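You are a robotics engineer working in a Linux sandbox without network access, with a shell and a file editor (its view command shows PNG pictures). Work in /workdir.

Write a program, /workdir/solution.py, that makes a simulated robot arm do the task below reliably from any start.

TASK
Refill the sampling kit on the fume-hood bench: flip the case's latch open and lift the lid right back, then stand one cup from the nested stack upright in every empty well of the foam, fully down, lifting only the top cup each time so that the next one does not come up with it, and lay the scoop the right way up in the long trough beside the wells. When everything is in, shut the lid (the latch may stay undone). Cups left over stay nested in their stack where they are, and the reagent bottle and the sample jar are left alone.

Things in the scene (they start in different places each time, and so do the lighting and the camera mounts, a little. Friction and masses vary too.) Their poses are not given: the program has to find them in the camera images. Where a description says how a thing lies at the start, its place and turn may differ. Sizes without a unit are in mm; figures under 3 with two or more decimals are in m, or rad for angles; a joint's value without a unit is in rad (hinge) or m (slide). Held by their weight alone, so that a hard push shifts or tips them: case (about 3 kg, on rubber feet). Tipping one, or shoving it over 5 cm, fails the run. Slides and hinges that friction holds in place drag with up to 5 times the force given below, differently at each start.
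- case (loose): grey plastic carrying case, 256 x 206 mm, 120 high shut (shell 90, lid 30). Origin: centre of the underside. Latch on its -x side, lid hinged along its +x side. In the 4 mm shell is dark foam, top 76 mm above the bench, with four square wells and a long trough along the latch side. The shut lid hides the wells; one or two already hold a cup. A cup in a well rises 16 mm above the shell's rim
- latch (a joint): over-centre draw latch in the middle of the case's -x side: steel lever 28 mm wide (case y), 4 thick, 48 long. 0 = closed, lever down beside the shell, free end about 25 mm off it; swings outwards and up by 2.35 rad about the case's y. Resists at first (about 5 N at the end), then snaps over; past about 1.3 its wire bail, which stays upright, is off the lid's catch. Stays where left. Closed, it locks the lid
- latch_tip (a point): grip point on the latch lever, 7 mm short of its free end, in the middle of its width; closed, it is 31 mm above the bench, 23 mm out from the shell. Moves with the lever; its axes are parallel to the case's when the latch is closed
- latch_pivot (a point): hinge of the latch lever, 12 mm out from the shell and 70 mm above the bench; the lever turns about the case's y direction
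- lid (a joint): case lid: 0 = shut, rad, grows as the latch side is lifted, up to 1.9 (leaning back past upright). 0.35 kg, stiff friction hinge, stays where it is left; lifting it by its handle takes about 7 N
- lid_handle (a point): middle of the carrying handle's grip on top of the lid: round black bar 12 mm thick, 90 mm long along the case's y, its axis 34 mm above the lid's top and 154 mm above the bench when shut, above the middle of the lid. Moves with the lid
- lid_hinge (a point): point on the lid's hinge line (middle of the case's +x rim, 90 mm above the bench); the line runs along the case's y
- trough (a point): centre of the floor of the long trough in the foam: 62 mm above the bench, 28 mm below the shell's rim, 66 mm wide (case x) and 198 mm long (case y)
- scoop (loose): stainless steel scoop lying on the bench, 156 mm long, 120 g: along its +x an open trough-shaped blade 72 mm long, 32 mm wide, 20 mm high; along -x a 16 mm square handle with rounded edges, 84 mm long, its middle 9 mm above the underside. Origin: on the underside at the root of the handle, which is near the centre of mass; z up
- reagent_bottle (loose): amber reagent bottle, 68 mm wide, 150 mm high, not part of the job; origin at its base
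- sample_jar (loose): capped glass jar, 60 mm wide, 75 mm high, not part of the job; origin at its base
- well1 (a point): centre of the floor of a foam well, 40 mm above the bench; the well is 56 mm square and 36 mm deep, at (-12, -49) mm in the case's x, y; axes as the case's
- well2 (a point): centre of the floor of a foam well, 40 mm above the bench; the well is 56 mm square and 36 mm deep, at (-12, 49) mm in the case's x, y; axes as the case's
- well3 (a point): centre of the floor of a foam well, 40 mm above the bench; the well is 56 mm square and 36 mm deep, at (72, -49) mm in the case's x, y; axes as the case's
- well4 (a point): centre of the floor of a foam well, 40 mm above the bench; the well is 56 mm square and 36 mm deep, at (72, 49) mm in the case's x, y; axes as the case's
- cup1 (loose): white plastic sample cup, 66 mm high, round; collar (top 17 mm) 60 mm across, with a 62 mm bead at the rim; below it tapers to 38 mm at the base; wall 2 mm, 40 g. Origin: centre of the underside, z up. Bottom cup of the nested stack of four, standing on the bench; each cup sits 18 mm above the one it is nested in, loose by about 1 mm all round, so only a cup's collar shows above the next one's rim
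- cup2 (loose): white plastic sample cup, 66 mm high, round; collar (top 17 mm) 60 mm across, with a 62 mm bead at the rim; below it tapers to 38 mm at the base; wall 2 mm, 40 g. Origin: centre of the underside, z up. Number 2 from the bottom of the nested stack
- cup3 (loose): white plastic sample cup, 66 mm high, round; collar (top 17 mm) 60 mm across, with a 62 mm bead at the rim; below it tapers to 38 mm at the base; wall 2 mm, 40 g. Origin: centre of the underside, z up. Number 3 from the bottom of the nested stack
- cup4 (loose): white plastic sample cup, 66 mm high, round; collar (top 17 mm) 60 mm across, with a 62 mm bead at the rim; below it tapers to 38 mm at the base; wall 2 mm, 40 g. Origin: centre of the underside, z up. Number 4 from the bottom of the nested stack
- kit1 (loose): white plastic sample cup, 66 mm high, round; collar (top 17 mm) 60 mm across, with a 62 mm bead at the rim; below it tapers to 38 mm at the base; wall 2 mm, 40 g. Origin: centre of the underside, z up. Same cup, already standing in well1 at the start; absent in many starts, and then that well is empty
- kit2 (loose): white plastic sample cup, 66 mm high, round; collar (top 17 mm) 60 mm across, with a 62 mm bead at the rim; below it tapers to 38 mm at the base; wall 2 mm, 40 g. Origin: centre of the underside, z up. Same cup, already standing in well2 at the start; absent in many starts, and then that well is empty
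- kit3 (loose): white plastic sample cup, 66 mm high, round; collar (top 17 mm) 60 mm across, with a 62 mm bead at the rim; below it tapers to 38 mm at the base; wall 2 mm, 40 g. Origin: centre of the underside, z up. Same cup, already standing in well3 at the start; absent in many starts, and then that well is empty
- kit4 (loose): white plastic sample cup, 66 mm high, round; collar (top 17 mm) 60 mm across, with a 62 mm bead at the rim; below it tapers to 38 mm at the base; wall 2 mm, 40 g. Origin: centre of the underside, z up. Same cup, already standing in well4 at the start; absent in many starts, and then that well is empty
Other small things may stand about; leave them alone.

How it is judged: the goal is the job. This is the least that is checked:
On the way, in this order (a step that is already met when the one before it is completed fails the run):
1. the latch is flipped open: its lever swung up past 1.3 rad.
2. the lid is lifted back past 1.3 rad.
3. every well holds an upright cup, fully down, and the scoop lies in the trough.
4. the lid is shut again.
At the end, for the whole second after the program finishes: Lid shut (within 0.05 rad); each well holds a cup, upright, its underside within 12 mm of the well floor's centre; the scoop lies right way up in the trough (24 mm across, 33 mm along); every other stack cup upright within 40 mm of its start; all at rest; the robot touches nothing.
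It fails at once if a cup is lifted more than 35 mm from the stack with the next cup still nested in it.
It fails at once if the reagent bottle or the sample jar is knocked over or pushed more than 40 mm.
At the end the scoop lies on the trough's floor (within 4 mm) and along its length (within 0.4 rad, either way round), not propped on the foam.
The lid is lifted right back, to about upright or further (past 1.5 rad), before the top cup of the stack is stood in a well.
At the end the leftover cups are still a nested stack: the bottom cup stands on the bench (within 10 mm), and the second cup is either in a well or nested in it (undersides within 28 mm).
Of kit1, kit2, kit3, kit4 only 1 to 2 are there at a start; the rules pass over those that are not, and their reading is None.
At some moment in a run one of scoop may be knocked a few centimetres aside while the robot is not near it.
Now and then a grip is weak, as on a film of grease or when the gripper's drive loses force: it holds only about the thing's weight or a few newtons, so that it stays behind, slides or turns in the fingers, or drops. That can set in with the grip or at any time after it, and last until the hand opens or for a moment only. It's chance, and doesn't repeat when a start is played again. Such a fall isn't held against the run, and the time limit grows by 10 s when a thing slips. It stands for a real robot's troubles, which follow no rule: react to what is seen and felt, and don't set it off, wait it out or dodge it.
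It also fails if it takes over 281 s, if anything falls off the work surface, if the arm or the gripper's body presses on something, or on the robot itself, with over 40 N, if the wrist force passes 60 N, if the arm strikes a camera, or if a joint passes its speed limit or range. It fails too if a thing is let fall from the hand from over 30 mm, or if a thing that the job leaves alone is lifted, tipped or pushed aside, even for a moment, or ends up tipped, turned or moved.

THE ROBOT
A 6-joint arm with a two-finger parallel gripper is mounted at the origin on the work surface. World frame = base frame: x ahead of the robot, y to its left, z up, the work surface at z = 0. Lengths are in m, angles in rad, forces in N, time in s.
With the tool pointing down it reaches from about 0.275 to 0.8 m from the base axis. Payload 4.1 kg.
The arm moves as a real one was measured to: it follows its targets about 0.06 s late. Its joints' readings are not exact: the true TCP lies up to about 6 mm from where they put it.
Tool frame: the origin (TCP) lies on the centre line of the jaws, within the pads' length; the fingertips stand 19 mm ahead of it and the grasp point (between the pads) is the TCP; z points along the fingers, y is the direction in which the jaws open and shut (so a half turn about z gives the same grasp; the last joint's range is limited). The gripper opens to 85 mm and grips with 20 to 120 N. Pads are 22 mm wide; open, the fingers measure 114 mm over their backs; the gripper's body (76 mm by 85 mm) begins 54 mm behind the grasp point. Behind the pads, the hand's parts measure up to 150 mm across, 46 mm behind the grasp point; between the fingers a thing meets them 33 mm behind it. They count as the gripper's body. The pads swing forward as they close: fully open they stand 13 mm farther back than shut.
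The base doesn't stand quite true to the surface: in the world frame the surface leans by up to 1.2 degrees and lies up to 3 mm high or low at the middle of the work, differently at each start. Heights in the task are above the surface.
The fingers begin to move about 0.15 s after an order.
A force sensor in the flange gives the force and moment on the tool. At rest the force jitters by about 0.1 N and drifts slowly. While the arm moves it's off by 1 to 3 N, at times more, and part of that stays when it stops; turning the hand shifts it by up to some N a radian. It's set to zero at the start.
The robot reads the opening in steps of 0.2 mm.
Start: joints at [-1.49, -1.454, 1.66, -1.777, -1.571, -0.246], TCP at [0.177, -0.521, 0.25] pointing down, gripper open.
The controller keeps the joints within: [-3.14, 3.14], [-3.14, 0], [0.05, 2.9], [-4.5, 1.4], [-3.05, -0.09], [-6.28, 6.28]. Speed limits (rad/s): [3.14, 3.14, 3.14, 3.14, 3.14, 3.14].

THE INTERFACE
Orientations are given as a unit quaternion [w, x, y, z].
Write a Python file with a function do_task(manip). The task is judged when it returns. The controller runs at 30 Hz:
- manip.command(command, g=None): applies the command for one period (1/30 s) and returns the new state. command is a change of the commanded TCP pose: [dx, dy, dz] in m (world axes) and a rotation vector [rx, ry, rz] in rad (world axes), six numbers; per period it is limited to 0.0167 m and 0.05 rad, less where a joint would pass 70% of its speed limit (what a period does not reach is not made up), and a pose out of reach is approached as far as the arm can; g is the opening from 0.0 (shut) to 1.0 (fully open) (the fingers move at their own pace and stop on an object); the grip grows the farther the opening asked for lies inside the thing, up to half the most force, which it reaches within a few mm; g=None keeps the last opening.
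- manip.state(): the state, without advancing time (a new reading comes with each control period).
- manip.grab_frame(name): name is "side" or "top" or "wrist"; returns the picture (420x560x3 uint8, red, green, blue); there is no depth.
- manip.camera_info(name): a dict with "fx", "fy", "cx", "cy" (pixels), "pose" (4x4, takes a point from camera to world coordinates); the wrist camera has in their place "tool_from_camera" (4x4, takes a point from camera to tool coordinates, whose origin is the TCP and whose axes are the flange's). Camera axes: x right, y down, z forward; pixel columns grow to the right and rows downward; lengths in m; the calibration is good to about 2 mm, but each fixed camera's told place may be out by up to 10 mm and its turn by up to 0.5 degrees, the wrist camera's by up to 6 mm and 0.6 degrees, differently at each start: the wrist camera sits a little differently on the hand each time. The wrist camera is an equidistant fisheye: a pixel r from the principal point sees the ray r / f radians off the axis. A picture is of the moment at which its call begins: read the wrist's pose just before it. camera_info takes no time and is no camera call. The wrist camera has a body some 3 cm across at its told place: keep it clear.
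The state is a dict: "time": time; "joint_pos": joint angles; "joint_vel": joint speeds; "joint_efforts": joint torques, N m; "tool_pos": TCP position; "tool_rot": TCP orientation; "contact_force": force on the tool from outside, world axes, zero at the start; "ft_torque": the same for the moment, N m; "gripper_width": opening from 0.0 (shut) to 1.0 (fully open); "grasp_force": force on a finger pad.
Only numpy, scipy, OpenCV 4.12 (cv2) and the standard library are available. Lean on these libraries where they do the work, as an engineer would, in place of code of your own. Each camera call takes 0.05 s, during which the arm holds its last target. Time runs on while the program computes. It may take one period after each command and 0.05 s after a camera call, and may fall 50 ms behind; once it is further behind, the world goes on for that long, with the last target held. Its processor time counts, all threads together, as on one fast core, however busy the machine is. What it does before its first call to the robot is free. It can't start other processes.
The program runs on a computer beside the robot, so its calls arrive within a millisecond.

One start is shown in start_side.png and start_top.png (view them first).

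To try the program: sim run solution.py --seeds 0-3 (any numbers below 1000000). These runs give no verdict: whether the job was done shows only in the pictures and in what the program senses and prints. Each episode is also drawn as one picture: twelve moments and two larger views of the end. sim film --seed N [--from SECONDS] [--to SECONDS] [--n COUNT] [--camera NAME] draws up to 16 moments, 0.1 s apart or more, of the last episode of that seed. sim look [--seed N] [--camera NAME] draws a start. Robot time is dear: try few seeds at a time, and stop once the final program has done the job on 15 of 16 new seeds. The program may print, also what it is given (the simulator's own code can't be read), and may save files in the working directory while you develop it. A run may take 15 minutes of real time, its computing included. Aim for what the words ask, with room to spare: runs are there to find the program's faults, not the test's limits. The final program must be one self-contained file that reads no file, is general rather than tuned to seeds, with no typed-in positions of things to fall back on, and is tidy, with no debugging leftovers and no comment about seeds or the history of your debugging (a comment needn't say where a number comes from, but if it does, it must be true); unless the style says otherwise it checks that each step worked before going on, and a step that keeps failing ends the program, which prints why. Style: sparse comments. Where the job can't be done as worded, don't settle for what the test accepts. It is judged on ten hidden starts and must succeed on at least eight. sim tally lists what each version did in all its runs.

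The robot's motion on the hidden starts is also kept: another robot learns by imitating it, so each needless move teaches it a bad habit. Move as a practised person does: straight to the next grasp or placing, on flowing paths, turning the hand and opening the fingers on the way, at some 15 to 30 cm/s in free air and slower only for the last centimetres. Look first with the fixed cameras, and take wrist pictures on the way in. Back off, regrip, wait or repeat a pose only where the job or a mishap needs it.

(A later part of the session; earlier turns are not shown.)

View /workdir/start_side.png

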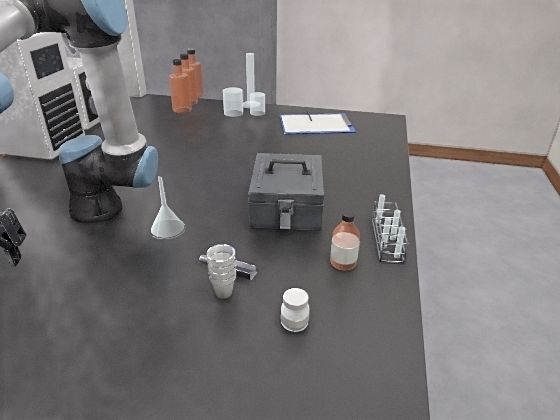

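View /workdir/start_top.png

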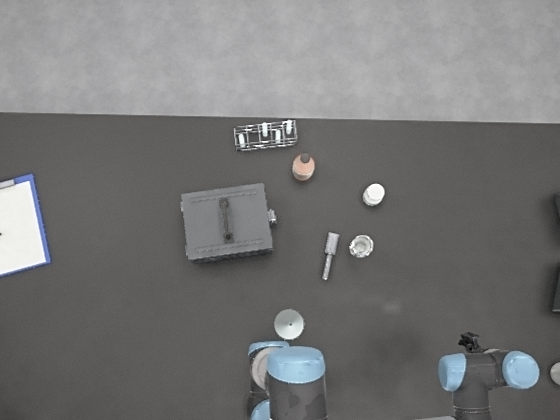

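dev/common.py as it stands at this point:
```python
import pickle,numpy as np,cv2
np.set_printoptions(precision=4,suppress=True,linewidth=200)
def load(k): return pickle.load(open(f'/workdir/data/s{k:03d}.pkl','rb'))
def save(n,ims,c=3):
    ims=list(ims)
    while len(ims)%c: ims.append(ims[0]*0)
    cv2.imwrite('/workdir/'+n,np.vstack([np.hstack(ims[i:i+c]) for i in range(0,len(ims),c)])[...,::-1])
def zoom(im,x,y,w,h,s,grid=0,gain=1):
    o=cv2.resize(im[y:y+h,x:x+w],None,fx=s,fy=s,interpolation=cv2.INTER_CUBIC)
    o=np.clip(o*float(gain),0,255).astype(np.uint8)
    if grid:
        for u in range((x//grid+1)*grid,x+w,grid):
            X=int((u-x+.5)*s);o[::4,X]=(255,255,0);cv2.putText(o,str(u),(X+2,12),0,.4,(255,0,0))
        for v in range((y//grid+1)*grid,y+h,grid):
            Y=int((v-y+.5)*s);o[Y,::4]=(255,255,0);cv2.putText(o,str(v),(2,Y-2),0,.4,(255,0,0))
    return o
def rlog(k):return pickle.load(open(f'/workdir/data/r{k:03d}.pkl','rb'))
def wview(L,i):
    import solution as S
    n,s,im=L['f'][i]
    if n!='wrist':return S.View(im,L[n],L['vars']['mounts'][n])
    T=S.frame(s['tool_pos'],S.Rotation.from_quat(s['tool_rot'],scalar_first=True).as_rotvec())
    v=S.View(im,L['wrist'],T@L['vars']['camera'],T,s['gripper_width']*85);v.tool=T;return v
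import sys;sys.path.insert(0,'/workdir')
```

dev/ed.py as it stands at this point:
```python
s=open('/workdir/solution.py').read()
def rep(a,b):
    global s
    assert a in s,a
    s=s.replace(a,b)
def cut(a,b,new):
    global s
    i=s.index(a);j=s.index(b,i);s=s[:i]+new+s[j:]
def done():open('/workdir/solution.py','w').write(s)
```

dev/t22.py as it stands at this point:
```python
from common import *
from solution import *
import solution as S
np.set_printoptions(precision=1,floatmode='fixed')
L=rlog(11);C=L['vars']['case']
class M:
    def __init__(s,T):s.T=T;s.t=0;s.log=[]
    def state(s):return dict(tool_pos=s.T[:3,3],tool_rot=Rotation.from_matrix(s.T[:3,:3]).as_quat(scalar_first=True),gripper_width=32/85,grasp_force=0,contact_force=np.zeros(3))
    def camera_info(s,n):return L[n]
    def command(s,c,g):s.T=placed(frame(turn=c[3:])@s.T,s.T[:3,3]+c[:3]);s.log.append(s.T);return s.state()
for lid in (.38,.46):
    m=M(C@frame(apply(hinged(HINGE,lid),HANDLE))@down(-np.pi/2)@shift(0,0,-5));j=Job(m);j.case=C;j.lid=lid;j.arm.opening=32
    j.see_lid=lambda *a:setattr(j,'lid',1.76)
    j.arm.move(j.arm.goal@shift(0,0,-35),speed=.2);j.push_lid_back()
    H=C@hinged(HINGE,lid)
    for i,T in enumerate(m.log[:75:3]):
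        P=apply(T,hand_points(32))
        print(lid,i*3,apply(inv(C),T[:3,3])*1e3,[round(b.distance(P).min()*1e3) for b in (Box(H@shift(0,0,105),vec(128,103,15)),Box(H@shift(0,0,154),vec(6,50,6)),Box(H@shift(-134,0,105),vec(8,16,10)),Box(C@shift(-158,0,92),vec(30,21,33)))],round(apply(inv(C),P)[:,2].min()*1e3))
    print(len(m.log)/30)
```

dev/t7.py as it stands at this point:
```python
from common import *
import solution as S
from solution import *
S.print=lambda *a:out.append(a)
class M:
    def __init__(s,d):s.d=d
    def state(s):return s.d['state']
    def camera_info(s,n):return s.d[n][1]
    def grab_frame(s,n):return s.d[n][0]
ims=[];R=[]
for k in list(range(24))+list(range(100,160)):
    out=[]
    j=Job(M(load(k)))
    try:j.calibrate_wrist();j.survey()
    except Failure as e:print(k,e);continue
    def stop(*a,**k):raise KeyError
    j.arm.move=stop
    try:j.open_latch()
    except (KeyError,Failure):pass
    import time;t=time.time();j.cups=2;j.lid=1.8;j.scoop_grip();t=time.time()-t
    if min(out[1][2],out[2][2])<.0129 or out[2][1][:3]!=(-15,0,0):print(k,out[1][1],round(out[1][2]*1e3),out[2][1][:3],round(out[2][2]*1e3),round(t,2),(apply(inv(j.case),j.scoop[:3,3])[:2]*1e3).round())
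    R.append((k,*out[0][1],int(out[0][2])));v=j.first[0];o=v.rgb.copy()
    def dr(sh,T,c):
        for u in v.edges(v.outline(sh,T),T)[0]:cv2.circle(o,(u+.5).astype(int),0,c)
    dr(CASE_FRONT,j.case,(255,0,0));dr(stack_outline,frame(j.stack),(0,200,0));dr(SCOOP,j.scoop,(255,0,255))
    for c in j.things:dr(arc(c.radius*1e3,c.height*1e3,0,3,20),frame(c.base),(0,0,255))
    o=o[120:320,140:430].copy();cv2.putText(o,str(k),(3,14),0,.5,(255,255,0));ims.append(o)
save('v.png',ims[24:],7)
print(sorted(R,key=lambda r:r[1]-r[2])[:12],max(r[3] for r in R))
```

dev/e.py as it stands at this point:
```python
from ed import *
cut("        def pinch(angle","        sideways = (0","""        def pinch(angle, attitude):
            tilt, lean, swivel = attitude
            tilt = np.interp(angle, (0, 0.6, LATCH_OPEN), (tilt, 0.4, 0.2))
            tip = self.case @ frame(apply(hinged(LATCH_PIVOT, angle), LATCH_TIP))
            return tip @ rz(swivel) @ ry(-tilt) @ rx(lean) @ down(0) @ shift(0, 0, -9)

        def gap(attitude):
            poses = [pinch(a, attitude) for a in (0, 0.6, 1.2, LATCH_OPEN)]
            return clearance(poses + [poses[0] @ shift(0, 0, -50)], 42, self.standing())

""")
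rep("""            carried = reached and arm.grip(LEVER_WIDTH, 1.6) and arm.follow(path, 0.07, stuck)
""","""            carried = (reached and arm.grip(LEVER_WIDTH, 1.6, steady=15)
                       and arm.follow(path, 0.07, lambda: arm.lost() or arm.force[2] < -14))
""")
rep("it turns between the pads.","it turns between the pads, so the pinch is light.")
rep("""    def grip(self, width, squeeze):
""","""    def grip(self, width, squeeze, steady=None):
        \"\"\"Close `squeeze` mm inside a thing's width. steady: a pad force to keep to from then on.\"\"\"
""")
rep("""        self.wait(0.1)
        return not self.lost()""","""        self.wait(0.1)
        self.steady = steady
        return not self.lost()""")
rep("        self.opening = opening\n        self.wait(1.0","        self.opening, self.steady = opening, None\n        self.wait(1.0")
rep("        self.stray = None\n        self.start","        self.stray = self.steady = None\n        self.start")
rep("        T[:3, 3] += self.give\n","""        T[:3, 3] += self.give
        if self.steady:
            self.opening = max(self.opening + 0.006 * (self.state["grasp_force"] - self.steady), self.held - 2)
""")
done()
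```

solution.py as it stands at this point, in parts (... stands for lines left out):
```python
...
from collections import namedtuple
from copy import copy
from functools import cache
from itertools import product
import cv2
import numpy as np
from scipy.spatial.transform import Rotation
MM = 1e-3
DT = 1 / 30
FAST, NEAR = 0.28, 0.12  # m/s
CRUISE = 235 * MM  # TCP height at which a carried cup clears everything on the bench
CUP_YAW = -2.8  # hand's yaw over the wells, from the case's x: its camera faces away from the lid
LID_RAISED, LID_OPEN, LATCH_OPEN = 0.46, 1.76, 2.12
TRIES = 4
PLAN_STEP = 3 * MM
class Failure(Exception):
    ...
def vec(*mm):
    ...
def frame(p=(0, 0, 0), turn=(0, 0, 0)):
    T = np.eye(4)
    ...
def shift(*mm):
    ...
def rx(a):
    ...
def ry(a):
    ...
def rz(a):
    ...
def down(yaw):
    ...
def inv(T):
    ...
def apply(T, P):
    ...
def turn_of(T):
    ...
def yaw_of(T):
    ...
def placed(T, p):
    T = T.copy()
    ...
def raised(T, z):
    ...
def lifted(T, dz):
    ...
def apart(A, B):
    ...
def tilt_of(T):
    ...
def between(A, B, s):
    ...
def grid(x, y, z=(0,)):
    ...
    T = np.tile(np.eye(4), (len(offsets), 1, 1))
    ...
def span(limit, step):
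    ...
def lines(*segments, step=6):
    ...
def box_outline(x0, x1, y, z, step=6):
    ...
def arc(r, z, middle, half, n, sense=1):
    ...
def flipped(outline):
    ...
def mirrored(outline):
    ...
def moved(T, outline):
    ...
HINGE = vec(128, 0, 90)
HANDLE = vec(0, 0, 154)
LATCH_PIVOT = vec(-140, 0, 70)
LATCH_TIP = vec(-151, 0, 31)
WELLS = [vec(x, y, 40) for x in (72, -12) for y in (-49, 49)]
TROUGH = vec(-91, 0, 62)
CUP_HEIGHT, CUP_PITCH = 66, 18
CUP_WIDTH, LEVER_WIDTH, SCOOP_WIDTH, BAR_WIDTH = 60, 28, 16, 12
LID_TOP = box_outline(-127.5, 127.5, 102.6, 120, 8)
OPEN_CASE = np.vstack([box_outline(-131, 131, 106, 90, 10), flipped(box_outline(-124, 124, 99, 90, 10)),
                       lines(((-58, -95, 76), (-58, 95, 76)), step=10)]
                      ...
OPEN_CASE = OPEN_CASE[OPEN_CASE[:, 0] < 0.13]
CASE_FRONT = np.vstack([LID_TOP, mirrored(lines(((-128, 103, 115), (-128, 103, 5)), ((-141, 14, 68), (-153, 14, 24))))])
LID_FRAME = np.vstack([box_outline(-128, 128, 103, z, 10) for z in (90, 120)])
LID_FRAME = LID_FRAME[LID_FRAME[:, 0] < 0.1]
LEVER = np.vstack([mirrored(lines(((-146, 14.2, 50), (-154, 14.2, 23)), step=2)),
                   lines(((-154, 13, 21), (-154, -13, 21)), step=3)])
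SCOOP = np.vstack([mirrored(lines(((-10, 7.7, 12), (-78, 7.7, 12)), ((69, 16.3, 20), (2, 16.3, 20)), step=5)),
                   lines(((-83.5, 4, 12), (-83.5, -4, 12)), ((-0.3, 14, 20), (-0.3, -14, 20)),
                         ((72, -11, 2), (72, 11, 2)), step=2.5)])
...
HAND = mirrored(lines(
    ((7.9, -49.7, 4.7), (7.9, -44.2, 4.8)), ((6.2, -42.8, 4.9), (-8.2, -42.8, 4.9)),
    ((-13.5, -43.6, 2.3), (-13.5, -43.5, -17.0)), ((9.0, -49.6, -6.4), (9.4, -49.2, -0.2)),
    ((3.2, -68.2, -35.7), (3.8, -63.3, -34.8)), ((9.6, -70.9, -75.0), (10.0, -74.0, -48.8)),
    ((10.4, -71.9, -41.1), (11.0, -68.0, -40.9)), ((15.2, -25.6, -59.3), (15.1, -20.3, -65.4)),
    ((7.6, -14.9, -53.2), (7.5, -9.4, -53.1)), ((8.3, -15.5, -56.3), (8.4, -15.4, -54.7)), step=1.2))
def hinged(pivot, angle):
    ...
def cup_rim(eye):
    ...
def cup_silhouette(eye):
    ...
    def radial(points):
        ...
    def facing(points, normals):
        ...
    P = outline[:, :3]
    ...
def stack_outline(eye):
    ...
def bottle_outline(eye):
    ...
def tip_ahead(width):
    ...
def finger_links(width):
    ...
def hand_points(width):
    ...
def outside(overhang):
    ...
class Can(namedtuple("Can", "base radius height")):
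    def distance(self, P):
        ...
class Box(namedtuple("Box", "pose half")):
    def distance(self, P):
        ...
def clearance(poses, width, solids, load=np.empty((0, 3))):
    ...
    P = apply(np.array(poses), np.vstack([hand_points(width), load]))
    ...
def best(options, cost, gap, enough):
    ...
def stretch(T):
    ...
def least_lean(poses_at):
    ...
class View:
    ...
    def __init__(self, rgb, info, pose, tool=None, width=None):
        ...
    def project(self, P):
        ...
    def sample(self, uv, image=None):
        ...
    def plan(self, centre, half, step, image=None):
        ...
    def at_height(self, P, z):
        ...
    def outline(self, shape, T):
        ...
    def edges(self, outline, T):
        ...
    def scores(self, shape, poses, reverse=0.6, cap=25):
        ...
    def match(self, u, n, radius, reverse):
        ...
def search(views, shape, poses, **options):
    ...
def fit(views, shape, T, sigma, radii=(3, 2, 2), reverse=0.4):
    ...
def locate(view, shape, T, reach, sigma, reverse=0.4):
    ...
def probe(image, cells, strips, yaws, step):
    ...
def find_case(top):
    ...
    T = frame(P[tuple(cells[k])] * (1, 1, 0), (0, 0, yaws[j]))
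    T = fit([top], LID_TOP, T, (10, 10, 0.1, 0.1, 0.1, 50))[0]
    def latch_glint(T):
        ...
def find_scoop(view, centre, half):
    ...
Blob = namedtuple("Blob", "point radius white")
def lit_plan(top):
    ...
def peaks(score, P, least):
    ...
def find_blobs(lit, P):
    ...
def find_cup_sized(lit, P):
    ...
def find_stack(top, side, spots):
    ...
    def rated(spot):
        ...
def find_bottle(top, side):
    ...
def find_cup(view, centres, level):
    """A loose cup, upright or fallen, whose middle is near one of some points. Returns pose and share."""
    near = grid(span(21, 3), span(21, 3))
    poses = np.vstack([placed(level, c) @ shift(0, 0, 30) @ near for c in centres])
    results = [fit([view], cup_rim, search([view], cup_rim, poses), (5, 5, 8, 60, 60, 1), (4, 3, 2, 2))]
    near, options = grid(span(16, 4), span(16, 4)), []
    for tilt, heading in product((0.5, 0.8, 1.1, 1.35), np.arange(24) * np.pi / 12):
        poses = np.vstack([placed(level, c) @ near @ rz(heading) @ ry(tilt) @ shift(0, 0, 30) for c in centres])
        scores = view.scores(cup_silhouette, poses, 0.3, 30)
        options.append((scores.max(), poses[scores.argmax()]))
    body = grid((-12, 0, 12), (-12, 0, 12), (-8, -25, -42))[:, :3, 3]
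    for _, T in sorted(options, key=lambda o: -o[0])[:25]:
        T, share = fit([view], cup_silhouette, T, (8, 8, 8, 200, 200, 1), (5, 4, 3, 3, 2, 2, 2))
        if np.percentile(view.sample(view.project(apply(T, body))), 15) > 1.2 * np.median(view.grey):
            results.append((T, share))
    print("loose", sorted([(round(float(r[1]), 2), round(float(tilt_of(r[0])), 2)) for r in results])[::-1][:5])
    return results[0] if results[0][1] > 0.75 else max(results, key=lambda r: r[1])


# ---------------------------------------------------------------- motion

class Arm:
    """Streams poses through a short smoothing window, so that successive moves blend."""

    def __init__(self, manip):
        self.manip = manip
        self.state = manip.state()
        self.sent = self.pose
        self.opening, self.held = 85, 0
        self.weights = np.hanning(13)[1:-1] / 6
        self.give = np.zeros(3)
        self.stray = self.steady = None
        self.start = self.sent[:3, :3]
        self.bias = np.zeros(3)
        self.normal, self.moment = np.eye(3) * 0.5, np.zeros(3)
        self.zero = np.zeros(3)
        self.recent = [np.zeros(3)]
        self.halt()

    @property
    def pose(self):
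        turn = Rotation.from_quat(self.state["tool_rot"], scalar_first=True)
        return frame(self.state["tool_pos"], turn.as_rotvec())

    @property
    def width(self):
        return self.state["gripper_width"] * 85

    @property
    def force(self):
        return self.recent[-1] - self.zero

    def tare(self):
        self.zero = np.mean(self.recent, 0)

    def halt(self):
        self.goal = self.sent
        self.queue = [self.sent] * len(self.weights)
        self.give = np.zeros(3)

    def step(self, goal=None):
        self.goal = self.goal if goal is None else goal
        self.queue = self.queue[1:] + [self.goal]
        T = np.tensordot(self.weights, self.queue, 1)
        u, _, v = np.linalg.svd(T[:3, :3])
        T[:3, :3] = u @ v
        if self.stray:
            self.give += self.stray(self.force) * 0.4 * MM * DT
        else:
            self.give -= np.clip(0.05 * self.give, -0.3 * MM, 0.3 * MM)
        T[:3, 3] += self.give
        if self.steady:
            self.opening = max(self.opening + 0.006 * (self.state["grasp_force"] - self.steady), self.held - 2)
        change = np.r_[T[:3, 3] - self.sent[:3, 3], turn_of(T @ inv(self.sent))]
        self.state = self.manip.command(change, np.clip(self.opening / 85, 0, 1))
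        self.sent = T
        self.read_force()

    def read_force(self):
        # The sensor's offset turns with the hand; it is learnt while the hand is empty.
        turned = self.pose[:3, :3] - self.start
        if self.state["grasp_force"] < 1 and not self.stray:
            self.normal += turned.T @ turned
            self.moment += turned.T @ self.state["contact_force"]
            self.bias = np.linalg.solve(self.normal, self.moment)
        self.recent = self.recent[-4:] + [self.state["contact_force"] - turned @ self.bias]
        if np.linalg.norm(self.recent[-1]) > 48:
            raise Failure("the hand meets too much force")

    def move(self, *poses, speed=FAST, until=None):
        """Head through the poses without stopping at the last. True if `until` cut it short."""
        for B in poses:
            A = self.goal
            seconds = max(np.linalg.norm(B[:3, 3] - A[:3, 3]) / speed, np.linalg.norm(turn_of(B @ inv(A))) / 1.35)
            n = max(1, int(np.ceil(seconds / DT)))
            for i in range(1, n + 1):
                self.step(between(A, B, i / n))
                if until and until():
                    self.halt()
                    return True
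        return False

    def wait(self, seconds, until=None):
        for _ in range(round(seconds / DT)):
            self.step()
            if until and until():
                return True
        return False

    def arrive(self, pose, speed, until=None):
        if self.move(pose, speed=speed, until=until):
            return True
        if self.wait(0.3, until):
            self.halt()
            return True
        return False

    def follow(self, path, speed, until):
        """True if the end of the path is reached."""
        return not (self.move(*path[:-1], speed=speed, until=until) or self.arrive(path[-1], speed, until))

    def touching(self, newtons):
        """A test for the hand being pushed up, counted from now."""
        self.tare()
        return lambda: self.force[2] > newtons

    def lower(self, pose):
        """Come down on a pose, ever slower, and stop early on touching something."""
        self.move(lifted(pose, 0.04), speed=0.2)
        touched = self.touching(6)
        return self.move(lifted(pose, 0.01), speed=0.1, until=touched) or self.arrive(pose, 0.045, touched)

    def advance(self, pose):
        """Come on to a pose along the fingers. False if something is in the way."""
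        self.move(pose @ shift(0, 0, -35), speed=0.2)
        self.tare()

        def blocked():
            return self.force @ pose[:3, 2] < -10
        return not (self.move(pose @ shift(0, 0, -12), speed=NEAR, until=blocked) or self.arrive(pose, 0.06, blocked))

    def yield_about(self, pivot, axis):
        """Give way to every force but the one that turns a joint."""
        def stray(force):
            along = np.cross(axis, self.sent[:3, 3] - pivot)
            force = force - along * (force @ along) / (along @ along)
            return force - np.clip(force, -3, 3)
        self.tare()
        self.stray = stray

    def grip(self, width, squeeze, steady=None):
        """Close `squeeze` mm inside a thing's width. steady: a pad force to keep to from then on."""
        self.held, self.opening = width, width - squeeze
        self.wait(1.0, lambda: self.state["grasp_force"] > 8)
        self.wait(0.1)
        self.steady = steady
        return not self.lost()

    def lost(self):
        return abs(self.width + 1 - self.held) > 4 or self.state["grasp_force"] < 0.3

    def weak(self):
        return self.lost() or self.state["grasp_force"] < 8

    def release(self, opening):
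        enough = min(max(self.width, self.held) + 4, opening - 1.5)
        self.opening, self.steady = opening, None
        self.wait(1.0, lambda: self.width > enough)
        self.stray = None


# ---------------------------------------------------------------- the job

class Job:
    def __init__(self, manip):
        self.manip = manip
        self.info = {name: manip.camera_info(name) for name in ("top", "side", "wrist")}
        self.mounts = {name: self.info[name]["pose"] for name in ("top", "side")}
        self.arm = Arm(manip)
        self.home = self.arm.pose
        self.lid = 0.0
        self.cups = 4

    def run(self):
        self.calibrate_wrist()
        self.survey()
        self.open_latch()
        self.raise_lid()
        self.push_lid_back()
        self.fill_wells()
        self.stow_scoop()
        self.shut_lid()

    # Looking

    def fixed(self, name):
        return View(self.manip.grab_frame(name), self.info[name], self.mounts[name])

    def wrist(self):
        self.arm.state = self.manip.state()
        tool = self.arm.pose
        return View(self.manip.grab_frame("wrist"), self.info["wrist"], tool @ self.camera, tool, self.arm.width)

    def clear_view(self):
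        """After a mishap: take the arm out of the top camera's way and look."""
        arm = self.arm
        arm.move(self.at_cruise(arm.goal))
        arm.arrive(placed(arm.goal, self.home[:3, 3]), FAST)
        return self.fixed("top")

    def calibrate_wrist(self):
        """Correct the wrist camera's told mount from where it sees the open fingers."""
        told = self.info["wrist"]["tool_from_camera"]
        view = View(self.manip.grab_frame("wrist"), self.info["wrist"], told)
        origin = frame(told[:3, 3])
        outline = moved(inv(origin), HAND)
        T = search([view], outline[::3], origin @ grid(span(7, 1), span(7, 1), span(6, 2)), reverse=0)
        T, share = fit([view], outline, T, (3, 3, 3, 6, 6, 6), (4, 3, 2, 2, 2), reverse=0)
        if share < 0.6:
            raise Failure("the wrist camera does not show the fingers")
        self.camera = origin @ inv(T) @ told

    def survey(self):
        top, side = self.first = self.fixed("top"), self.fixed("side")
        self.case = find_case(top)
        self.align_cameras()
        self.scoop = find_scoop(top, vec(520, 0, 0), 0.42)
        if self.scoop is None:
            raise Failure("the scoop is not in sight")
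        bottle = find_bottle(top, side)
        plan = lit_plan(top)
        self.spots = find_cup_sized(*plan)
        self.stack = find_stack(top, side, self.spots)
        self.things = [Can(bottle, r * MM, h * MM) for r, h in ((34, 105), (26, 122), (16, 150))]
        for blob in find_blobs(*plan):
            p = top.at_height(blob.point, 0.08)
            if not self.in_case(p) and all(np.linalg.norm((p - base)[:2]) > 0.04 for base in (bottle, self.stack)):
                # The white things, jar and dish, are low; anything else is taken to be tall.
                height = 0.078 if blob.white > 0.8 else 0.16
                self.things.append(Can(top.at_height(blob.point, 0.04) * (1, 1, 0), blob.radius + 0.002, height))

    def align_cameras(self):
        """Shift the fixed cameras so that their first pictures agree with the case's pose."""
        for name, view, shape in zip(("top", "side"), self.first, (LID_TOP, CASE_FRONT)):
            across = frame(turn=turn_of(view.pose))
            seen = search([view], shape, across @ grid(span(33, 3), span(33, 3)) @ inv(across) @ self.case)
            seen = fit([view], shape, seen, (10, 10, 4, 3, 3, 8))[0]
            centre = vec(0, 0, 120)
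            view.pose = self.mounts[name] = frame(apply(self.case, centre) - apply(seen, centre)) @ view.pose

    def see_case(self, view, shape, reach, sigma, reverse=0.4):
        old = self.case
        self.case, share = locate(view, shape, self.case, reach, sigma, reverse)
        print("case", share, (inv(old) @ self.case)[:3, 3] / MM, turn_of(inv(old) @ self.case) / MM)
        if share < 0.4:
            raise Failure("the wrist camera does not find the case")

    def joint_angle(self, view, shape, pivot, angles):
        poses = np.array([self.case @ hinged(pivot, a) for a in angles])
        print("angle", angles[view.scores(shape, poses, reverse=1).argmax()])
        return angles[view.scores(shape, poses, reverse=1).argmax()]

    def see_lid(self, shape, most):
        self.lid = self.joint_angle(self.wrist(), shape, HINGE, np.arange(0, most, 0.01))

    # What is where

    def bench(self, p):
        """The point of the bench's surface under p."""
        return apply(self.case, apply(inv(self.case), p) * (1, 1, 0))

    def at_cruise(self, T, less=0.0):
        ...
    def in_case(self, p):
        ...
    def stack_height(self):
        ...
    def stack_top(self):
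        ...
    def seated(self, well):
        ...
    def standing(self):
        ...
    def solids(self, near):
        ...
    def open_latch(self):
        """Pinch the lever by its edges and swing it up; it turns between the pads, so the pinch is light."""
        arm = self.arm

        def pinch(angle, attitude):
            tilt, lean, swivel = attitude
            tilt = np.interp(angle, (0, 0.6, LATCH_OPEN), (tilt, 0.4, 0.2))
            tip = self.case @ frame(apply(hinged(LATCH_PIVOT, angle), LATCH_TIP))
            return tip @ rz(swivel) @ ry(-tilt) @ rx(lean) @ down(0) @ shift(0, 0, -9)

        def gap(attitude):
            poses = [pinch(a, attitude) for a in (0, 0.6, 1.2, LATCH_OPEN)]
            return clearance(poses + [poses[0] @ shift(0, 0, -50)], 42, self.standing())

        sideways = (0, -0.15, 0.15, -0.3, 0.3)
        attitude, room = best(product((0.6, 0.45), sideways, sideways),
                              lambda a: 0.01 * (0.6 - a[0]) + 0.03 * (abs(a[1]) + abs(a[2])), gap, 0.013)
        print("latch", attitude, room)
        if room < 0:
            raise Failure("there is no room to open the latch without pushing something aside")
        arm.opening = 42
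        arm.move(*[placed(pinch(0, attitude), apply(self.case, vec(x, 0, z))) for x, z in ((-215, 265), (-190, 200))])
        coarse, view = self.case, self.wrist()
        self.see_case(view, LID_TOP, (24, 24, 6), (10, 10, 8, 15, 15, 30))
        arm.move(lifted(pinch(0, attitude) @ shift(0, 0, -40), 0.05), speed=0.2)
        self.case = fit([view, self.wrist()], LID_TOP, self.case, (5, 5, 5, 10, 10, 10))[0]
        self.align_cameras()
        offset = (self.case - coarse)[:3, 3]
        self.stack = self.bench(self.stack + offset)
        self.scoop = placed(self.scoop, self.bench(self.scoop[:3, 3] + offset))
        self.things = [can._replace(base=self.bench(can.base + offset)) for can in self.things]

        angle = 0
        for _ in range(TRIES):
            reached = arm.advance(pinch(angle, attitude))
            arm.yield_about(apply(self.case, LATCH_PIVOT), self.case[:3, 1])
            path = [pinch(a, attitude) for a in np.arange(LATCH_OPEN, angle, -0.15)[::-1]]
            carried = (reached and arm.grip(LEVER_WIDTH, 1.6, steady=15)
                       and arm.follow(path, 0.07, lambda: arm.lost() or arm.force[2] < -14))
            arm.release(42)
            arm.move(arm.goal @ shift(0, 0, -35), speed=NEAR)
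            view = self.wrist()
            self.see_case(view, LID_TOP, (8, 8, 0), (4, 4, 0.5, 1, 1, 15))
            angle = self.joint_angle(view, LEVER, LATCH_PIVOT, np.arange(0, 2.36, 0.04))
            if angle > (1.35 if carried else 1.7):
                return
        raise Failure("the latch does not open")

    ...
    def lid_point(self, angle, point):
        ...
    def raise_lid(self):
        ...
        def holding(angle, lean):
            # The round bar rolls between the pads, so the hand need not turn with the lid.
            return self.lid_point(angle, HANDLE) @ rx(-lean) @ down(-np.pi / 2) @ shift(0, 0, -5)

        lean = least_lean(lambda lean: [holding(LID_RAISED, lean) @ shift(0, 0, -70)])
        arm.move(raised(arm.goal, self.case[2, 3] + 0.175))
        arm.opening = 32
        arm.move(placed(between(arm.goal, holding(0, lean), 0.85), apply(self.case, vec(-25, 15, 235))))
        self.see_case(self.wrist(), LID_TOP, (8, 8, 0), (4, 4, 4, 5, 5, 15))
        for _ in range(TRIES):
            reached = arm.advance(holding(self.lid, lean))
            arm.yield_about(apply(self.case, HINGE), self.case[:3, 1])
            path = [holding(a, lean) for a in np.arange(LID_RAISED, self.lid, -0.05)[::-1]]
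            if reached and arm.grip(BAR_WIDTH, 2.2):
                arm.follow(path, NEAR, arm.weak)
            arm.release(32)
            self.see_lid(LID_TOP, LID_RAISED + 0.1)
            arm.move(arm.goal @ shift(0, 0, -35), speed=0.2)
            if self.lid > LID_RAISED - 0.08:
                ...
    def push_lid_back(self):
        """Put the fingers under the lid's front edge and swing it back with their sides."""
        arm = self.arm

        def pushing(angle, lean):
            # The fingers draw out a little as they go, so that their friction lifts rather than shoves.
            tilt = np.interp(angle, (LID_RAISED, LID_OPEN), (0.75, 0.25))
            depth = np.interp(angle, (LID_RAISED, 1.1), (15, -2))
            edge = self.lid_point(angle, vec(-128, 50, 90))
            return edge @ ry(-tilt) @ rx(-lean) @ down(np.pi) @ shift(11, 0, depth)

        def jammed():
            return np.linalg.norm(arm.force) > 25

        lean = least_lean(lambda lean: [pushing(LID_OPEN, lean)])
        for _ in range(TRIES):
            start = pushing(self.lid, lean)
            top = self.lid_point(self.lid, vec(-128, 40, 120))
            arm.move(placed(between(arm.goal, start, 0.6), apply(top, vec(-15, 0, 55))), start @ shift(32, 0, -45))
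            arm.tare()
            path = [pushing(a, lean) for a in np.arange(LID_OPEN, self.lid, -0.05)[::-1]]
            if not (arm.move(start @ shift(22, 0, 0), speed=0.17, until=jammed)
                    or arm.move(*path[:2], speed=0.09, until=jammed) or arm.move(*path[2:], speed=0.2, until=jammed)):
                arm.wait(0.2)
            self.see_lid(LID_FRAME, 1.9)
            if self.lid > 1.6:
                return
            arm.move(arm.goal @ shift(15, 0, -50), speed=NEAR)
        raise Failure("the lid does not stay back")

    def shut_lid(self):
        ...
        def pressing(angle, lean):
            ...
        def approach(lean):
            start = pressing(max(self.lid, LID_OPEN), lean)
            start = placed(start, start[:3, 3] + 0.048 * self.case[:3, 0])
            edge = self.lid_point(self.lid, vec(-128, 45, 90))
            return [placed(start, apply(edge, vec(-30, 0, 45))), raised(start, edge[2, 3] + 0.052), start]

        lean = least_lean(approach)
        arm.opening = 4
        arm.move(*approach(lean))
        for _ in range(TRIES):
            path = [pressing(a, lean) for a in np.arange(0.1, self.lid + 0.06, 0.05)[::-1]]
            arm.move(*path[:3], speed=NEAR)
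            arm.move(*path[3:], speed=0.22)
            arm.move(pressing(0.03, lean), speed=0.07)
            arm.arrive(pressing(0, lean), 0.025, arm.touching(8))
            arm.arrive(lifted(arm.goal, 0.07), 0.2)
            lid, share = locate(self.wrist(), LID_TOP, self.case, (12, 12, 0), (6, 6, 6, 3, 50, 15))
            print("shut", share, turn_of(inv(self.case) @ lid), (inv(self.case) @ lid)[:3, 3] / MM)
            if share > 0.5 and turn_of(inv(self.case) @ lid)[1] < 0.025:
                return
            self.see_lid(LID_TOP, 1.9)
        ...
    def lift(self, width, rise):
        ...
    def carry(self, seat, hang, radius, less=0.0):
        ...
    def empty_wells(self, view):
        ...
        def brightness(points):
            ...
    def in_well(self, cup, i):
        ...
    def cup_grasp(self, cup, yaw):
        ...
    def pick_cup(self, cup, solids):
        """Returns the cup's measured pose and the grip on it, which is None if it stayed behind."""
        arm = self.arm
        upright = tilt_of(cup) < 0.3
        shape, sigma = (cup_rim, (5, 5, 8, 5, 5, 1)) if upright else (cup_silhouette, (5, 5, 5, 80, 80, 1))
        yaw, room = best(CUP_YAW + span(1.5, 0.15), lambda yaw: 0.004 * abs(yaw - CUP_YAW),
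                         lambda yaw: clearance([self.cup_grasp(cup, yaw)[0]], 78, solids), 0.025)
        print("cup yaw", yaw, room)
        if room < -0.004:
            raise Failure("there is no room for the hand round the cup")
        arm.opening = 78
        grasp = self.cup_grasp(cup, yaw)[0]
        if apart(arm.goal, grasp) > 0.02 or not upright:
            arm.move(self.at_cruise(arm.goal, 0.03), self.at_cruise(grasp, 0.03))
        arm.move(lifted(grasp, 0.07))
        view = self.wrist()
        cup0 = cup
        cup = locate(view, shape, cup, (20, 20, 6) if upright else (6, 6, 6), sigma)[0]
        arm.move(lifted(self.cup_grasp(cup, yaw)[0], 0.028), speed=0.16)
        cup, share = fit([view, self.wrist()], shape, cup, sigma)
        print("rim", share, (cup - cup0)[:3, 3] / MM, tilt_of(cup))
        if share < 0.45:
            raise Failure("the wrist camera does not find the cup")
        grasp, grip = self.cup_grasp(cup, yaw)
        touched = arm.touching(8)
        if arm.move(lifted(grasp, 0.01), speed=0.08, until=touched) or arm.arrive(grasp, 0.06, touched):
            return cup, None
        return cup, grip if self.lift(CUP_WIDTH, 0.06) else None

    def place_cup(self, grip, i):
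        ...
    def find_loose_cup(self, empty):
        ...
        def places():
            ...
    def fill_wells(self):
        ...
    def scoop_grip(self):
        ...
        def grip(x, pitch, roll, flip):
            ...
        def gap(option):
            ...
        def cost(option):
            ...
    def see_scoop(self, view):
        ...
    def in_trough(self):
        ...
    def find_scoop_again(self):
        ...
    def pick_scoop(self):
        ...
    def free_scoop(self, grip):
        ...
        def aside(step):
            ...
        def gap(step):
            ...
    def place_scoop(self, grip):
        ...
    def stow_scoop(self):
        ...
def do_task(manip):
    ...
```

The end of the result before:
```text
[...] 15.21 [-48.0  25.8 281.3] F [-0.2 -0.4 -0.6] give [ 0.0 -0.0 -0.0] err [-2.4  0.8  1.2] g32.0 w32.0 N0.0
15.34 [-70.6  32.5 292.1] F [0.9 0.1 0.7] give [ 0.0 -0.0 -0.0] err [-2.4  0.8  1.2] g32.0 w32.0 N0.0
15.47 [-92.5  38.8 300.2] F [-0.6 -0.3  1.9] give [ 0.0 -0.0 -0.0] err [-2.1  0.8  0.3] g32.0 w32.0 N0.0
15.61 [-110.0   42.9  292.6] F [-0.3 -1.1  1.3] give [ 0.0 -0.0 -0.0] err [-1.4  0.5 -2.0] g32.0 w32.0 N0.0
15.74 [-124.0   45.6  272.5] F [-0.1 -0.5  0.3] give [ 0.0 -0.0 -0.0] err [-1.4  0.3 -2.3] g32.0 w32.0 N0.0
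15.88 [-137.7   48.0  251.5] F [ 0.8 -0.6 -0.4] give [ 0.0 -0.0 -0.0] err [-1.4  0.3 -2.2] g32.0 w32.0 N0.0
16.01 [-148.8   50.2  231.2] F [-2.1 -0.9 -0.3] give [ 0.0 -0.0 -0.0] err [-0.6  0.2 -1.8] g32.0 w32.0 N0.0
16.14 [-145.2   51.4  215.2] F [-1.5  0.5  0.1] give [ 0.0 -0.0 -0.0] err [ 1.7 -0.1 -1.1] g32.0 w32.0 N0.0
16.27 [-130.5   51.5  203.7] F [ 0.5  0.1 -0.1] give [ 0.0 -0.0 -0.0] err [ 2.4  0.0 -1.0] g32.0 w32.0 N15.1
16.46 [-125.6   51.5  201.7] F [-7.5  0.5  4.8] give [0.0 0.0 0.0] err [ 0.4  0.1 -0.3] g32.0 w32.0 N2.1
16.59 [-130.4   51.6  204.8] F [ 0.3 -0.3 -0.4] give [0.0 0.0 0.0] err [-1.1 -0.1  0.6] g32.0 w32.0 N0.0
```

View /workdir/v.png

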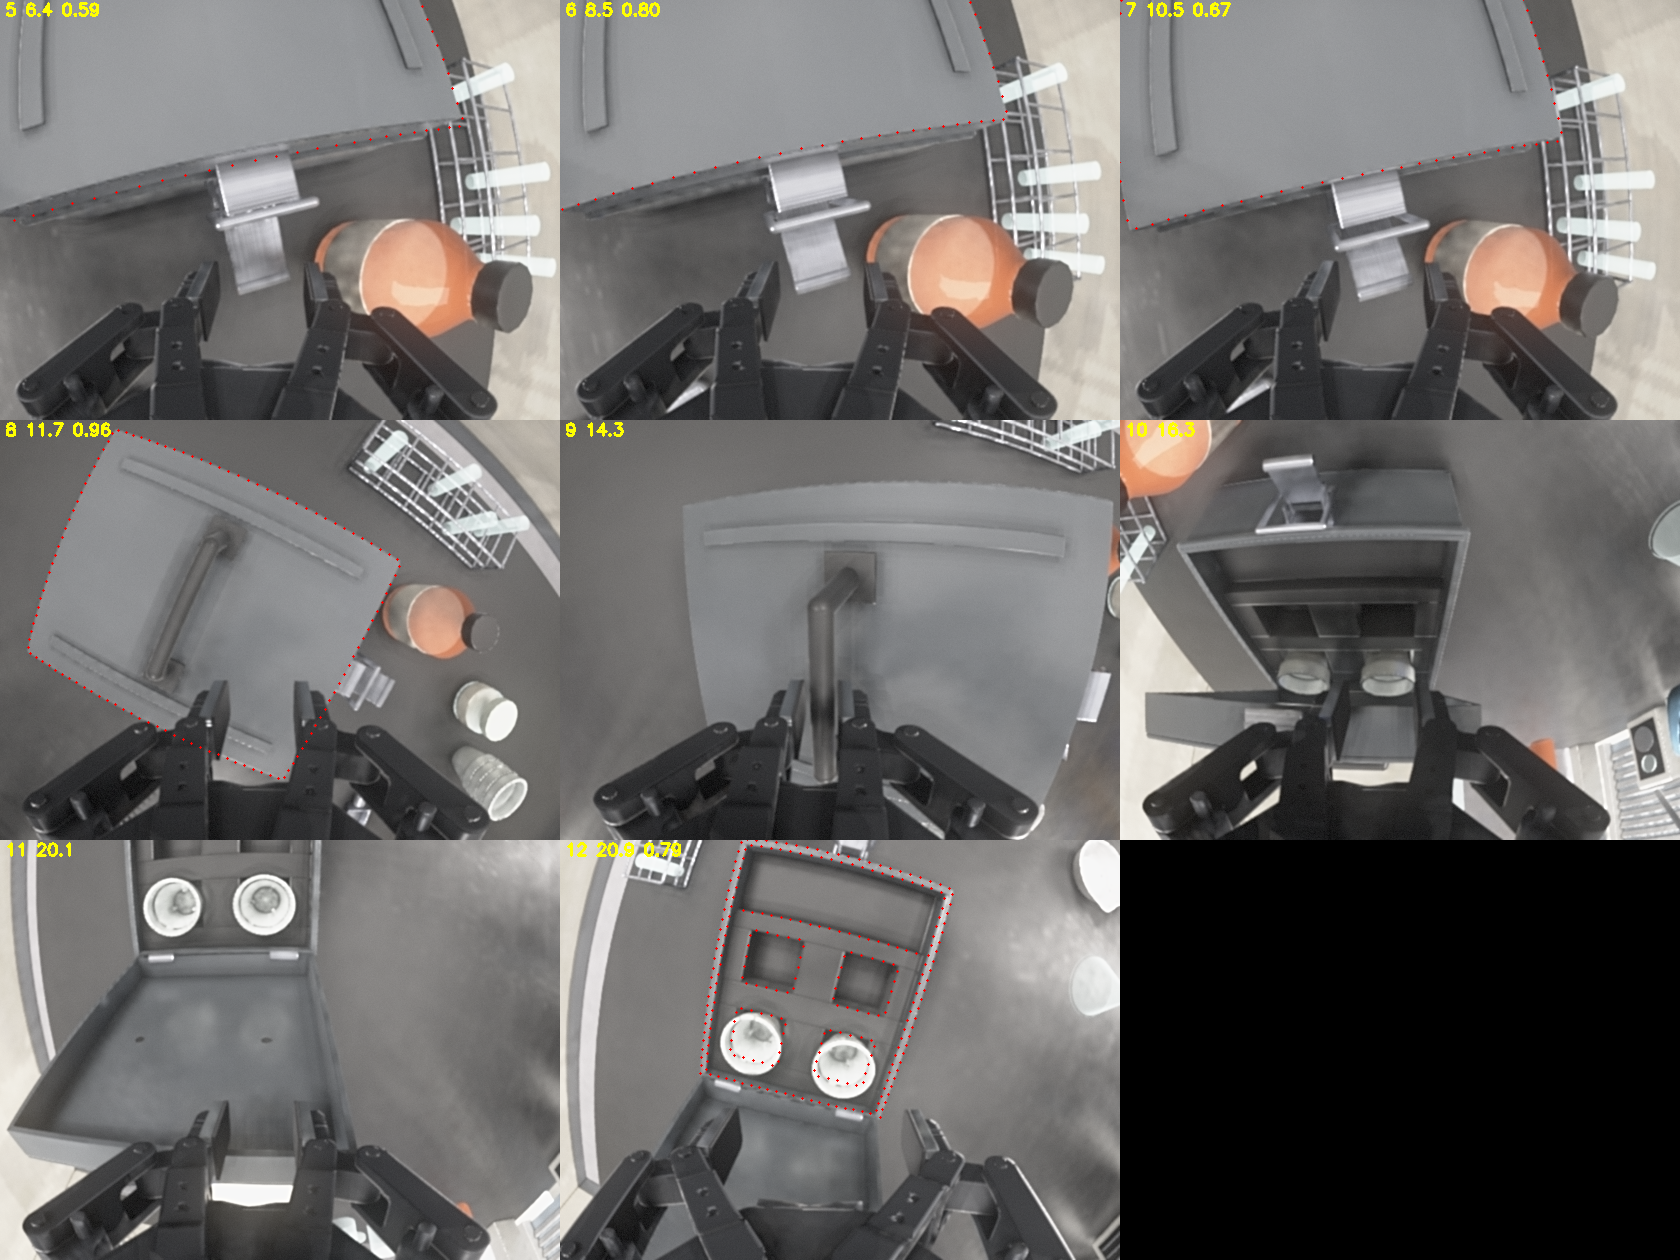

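```bash
cd /workdir/dev; cat > t25.py <<'E'
from common import *
from solution import *
for k in (11,12,13,14,15,16,17,18,19):
    L=rlog(k)
    for i,(n,s,im) in enumerate(L['f']):
        if n!='wrist' or not 8<s['time']<17 or any(f[0]==i for f in L['fit']):continue
        C=[f[3] for f in L['fit'] if f[0]<i and len(f[1])==len(LID_TOP) and L['f'][f[0]][0]=='wrist'][-1]
        p=apply(inv(C),s['tool_pos'])
        if p[2]>.23 or p[0]<-.05:continue
        v=wview(L,i);o=[(d,a) for d in range(-4,15,2) for a in np.arange(0,.6,.01)]
        P=np.array([C@shift(d,0,0)@hinged(HINGE,a) for d,a in o]);r=[]
        for rev,cap in((1,25),(.6,25),(0,25),(.6,12)):
            sc=v.scores(LID_TOP,P,reverse=rev,cap=cap);r.append((o[sc.argmax()][0],round(float(o[sc.argmax()][1]),2),round(float(sc.max()))))
        T=C@frame(HINGE);T2,sh=fit([v],moved(frame(-HINGE),LID_TOP),P[v.scores(LID_TOP,P).argmax()]@frame(HINGE),(5,3,1,5,60,10),(5,4,3,2,2))
        D=inv(T)@T2
        print(k,i,'hand',round(np.arctan2(p[2]-.095,.128-p[0])-.4636,2),r,(D[:3,3]*1e3).round(1),turn_of(D).round(3),round(sh,2))
E
python3 t25.py
```

```text
11 7 hand 0.53 [(2, 0.48, 16), (4, 0.49, 15), (4, 0.49, 15), (2, 0.48, 11)] [ 2.4 -0.1  0.7] [0.005 0.475 0.004] 0.88
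12 7 hand 0.31 [(2, 0.28, 19), (2, 0.28, 19), (2, 0.28, 18), (2, 0.28, 11)] [ 1.6 -0.6 -0.1] [0.002 0.271 0.001] 0.92
12 8 hand 0.46 [(8, 0.38, 18), (8, 0.38, 17), (8, 0.38, 16), (8, 0.38, 11)] [ 8.  -0.4 -0.1] [0.002 0.378 0.001] 0.88
13 7 hand 0.46 [(4, 0.44, 16), (2, 0.46, 16), (2, 0.46, 15), (2, 0.45, 10)] [ 3.3 -0.5 -0.7] [0.002 0.437 0.   ] 0.83
14 7 hand 0.46 [(4, 0.44, 16), (2, 0.46, 16), (2, 0.46, 16), (2, 0.44, 10)] [ 3.2 -0.5 -0.6] [0.002 0.437 0.   ] 0.86
15 7 hand 0.46 [(4, 0.44, 16), (2, 0.46, 16), (2, 0.46, 15), (2, 0.45, 10)] [ 3.3 -0.5 -0.7] [0.002 0.437 0.   ] 0.83
16 7 hand 0.46 [(0, 0.44, 18), (0, 0.44, 18), (0, 0.44, 17), (0, 0.44, 11)] [ 0.6 -0.7 -0.6] [0.001 0.442 0.001] 1.0
18 7 hand 0.46 [(2, 0.48, 18), (2, 0.48, 18), (2, 0.48, 18), (2, 0.49, 11)] [ 2.6 -1.3 -0.6] [0.002 0.436 0.001] 0.97
19 9 hand 0.46 [(4, 0.44, 17), (4, 0.44, 17), (4, 0.44, 16), (4, 0.44, 11)] [ 3.4 -1.   0.2] [0.002 0.428 0.   ] 0.94
```

```bash
cd /workdir/dev; cat > e.py <<'E'
from ed import *
cut('    def see_lid(','    # What is where','''    def see_lid(self, most):
        """Measure the lid's angle from above, allowing for the case having crept along the bench."""
        view, hinge, outline = self.wrist(), self.case @ frame(HINGE), moved(frame(-HINGE), LID_TOP)
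        poses = [hinge @ shift(x, 0, 0) @ ry(a) for x in range(-2, 12, 2) for a in np.arange(0, most, 0.01)]
        lid = fit([view], outline, search([view], outline, poses), (5, 3, 1, 5, 60, 10), (5, 4, 3, 2, 2))[0]
        self.lid = max(0, turn_of(inv(hinge) @ lid)[1])
        print("lid", self.lid)

''')
rep("self.see_lid(LID_TOP, LID_RAISED + 0.1)","self.see_lid(LID_RAISED + 0.05)")
rep("self.see_lid(LID_TOP, 1.9)","self.see_lid(1.2)")
rep("self.see_lid(LID_FRAME, 1.9)","self.lid = self.joint_angle(self.wrist(), LID_FRAME, HINGE, np.arange(0, 1.9, 0.01))")
rep("LID_RAISED - 0.08","LID_RAISED - 0.09")
rep("""            carried = (reached and arm.grip(LEVER_WIDTH, 1.6, steady=15)
                       and arm.follow(path, 0.07, lambda: arm.lost() or arm.force[2] < -14))
""","""            carried = reached and arm.grip(LEVER_WIDTH, 1.6) and arm.follow(path, 0.07, slipped_or_wedged)
""")
rep("        sideways = (0,","""        def slipped_or_wedged():
            return arm.lost() or arm.force[2] < -14

        sideways = (0,""")
rep("""    def grip(self, width, squeeze, steady=None):
        \"\"\"Close `squeeze` mm inside a thing's width. steady: a pad force to keep to from then on.\"\"\"
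""","""    def grip(self, width, squeeze):
""")
rep("        self.steady = steady\n","")
rep("self.opening, self.steady = opening, None","self.opening = opening")
rep("self.stray = self.steady = None","self.stray = None")
cut("        if self.steady:","        change = np.r_","")
rep("""            view = self.wrist()
            self.see_case(view, LID_TOP, (8, 8, 0), (4, 4, 0.5, 1, 1, 15))
            angle = self.joint_angle(view, LEVER""","""            angle = self.joint_angle(self.wrist(), LEVER""")
cut("            start = pushing(self.lid, lean)\n","            self.lid = self.joint_angle","""            path = [pushing(a, lean) for a in np.arange(LID_OPEN, self.lid - 0.1, -0.05)[::-1]]
            start = pushing(self.lid - 0.11, lean)
            top = self.lid_point(self.lid, vec(-128, 40, 120))
            arm.move(placed(between(arm.goal, start, 0.6), apply(top, vec(-20, 0, 55))), start @ shift(14, 0, -60))
            arm.tare()
            if not (arm.move(start, speed=0.17, until=jammed) or arm.move(*path[:3], speed=0.1, until=jammed)):
                arm.follow(path[3:], 0.2, jammed)
""")
rep("depth = np.interp(angle, (LID_RAISED, 1.1), (15, -2))","depth = np.interp(angle, (0.3, 1.1), (18, -2))")
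rep("(LID_RAISED, LID_OPEN), (0.75, 0.25))","(0.3, LID_OPEN), (0.8, 0.25))")
done()
E
python3 e.py; sed -i 's/j.see_lid=.*/j.joint_angle=lambda *a:1.76;j.wrist=lambda:0/; s/(.38,.46)/(.37,.44)/; s/:75:3/30:81:3/' t22.py; python3 t22.py; python3 t7.py 2>&1 | grep -v "(0.6, 0, 0) 13"
```

```text
0.37 0 [-99.8  34.7 261.2] [29, 110, 37, 115] 236
0.37 3 [-116.6   39.0  259.0] [31, 125, 31, 114] 234
0.37 6 [-128.4   41.8  246.6] [24, 133, 18, 103] 222
0.37 9 [-137.5   43.8  228.6] [16, 137, 11, 85] 205
0.37 12 [-146.3   45.6  210.2] [17, 145, 8, 66] 187
0.37 15 [-155.1   47.5  191.8] [21, 155, 15, 47] 169
0.37 18 [-160.4   49.1  174.8] [30, 164, 29, 30] 153
0.37 21 [-155.8   49.9  162.0] [35, 163, 36, 17] 141
0.37 24 [-142.9   50.0  152.7] [33, 153, 26, 9] 132
0.37 27 [-128.8   50.0  144.4] [22, 142, 21, 6] 124
0.37 30 [-117.6   50.0  140.6] [16, 134, 17, 9] 120
0.37 33 [-111.9   50.0  145.1] [9, 127, 11, 16] 124
0.37 36 [-109.3   50.0  154.3] [0, 121, 5, 23] 134
0.37 39 [-106.8   50.0  164.1] [1, 115, -2, 32] 143
0.37 42 [-103.2   50.0  176.1] [-7, 109, -5, 42] 155
0.37 45 [-97.3  50.0 192.1] [-15, 101, 1, 58] 171
0.37 48 [-89.5  50.0 209.9] [-15, 94, 6, 77] 189
4.366666666666666
0.44 0 [-91.0  34.7 275.6] [28, 113, 36, 130] 251
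0.44 3 [-107.9   39.0  274.4] [30, 128, 30, 129] 250
0.44 6 [-120.2   41.8  262.7] [25, 135, 18, 119] 238
0.44 9 [-130.1   43.8  245.2] [18, 140, 12, 101] 221
0.44 12 [-139.7   45.6  227.3] [19, 147, 10, 83] 204
0.44 15 [-149.2   47.5  209.3] [22, 157, 16, 65] 187
0.44 18 [-155.3   49.1  192.7] [32, 165, 31, 48] 171
0.44 21 [-151.0   49.9  180.1] [36, 163, 37, 35] 159
0.44 24 [-138.3   50.0  170.6] [34, 153, 28, 25] 150
0.44 27 [-124.3   50.0  162.2] [24, 141, 22, 19] 141
0.44 30 [-113.3   50.0  157.9] [16, 133, 18, 23] 137
0.44 33 [-107.9   50.0  161.6] [10, 126, 13, 29] 141
0.44 36 [-105.1   50.0  170.2] [2, 121, 6, 37] 149
0.44 39 [-101.9   50.0  180.2] [2, 116, -1, 46] 159
0.44 42 [-96.9  50.0 193.3] [-8, 109, -3, 59] 172
0.44 45 [-89.5  50.0 209.9] [-14, 101, 2, 77] 189
0.44 48 [-80.3  50.0 227.2] [-13, 94, 8, 96] 206
4.266666666666667
14 (0.6, 0, 0.15) -23 (-60, 0, 0) 13 0.01 [-342.   36.]
129 (0.6, -0.3, -0.15) 11 (-15, 0, 0) 13 0.0 [-286.  171.]
158 (0.45, 0, 0) 9 (-15, 0.25, 0.15) 2 0.18 [-180.  -51.]
[(153, 95, 74, 1), (112, 118, 94, 1), (119, 106, 77, 5), (123, 101, 72, 1), (116, 101, 66, 2), (127, 113, 78, 2), (140, 109, 72, 2), (149, 106, 68, 2), (106, 104, 65, 2), (137, 114, 73, 2), (12, 111, 69, 2), (114, 106, 64, 1)] 5
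```

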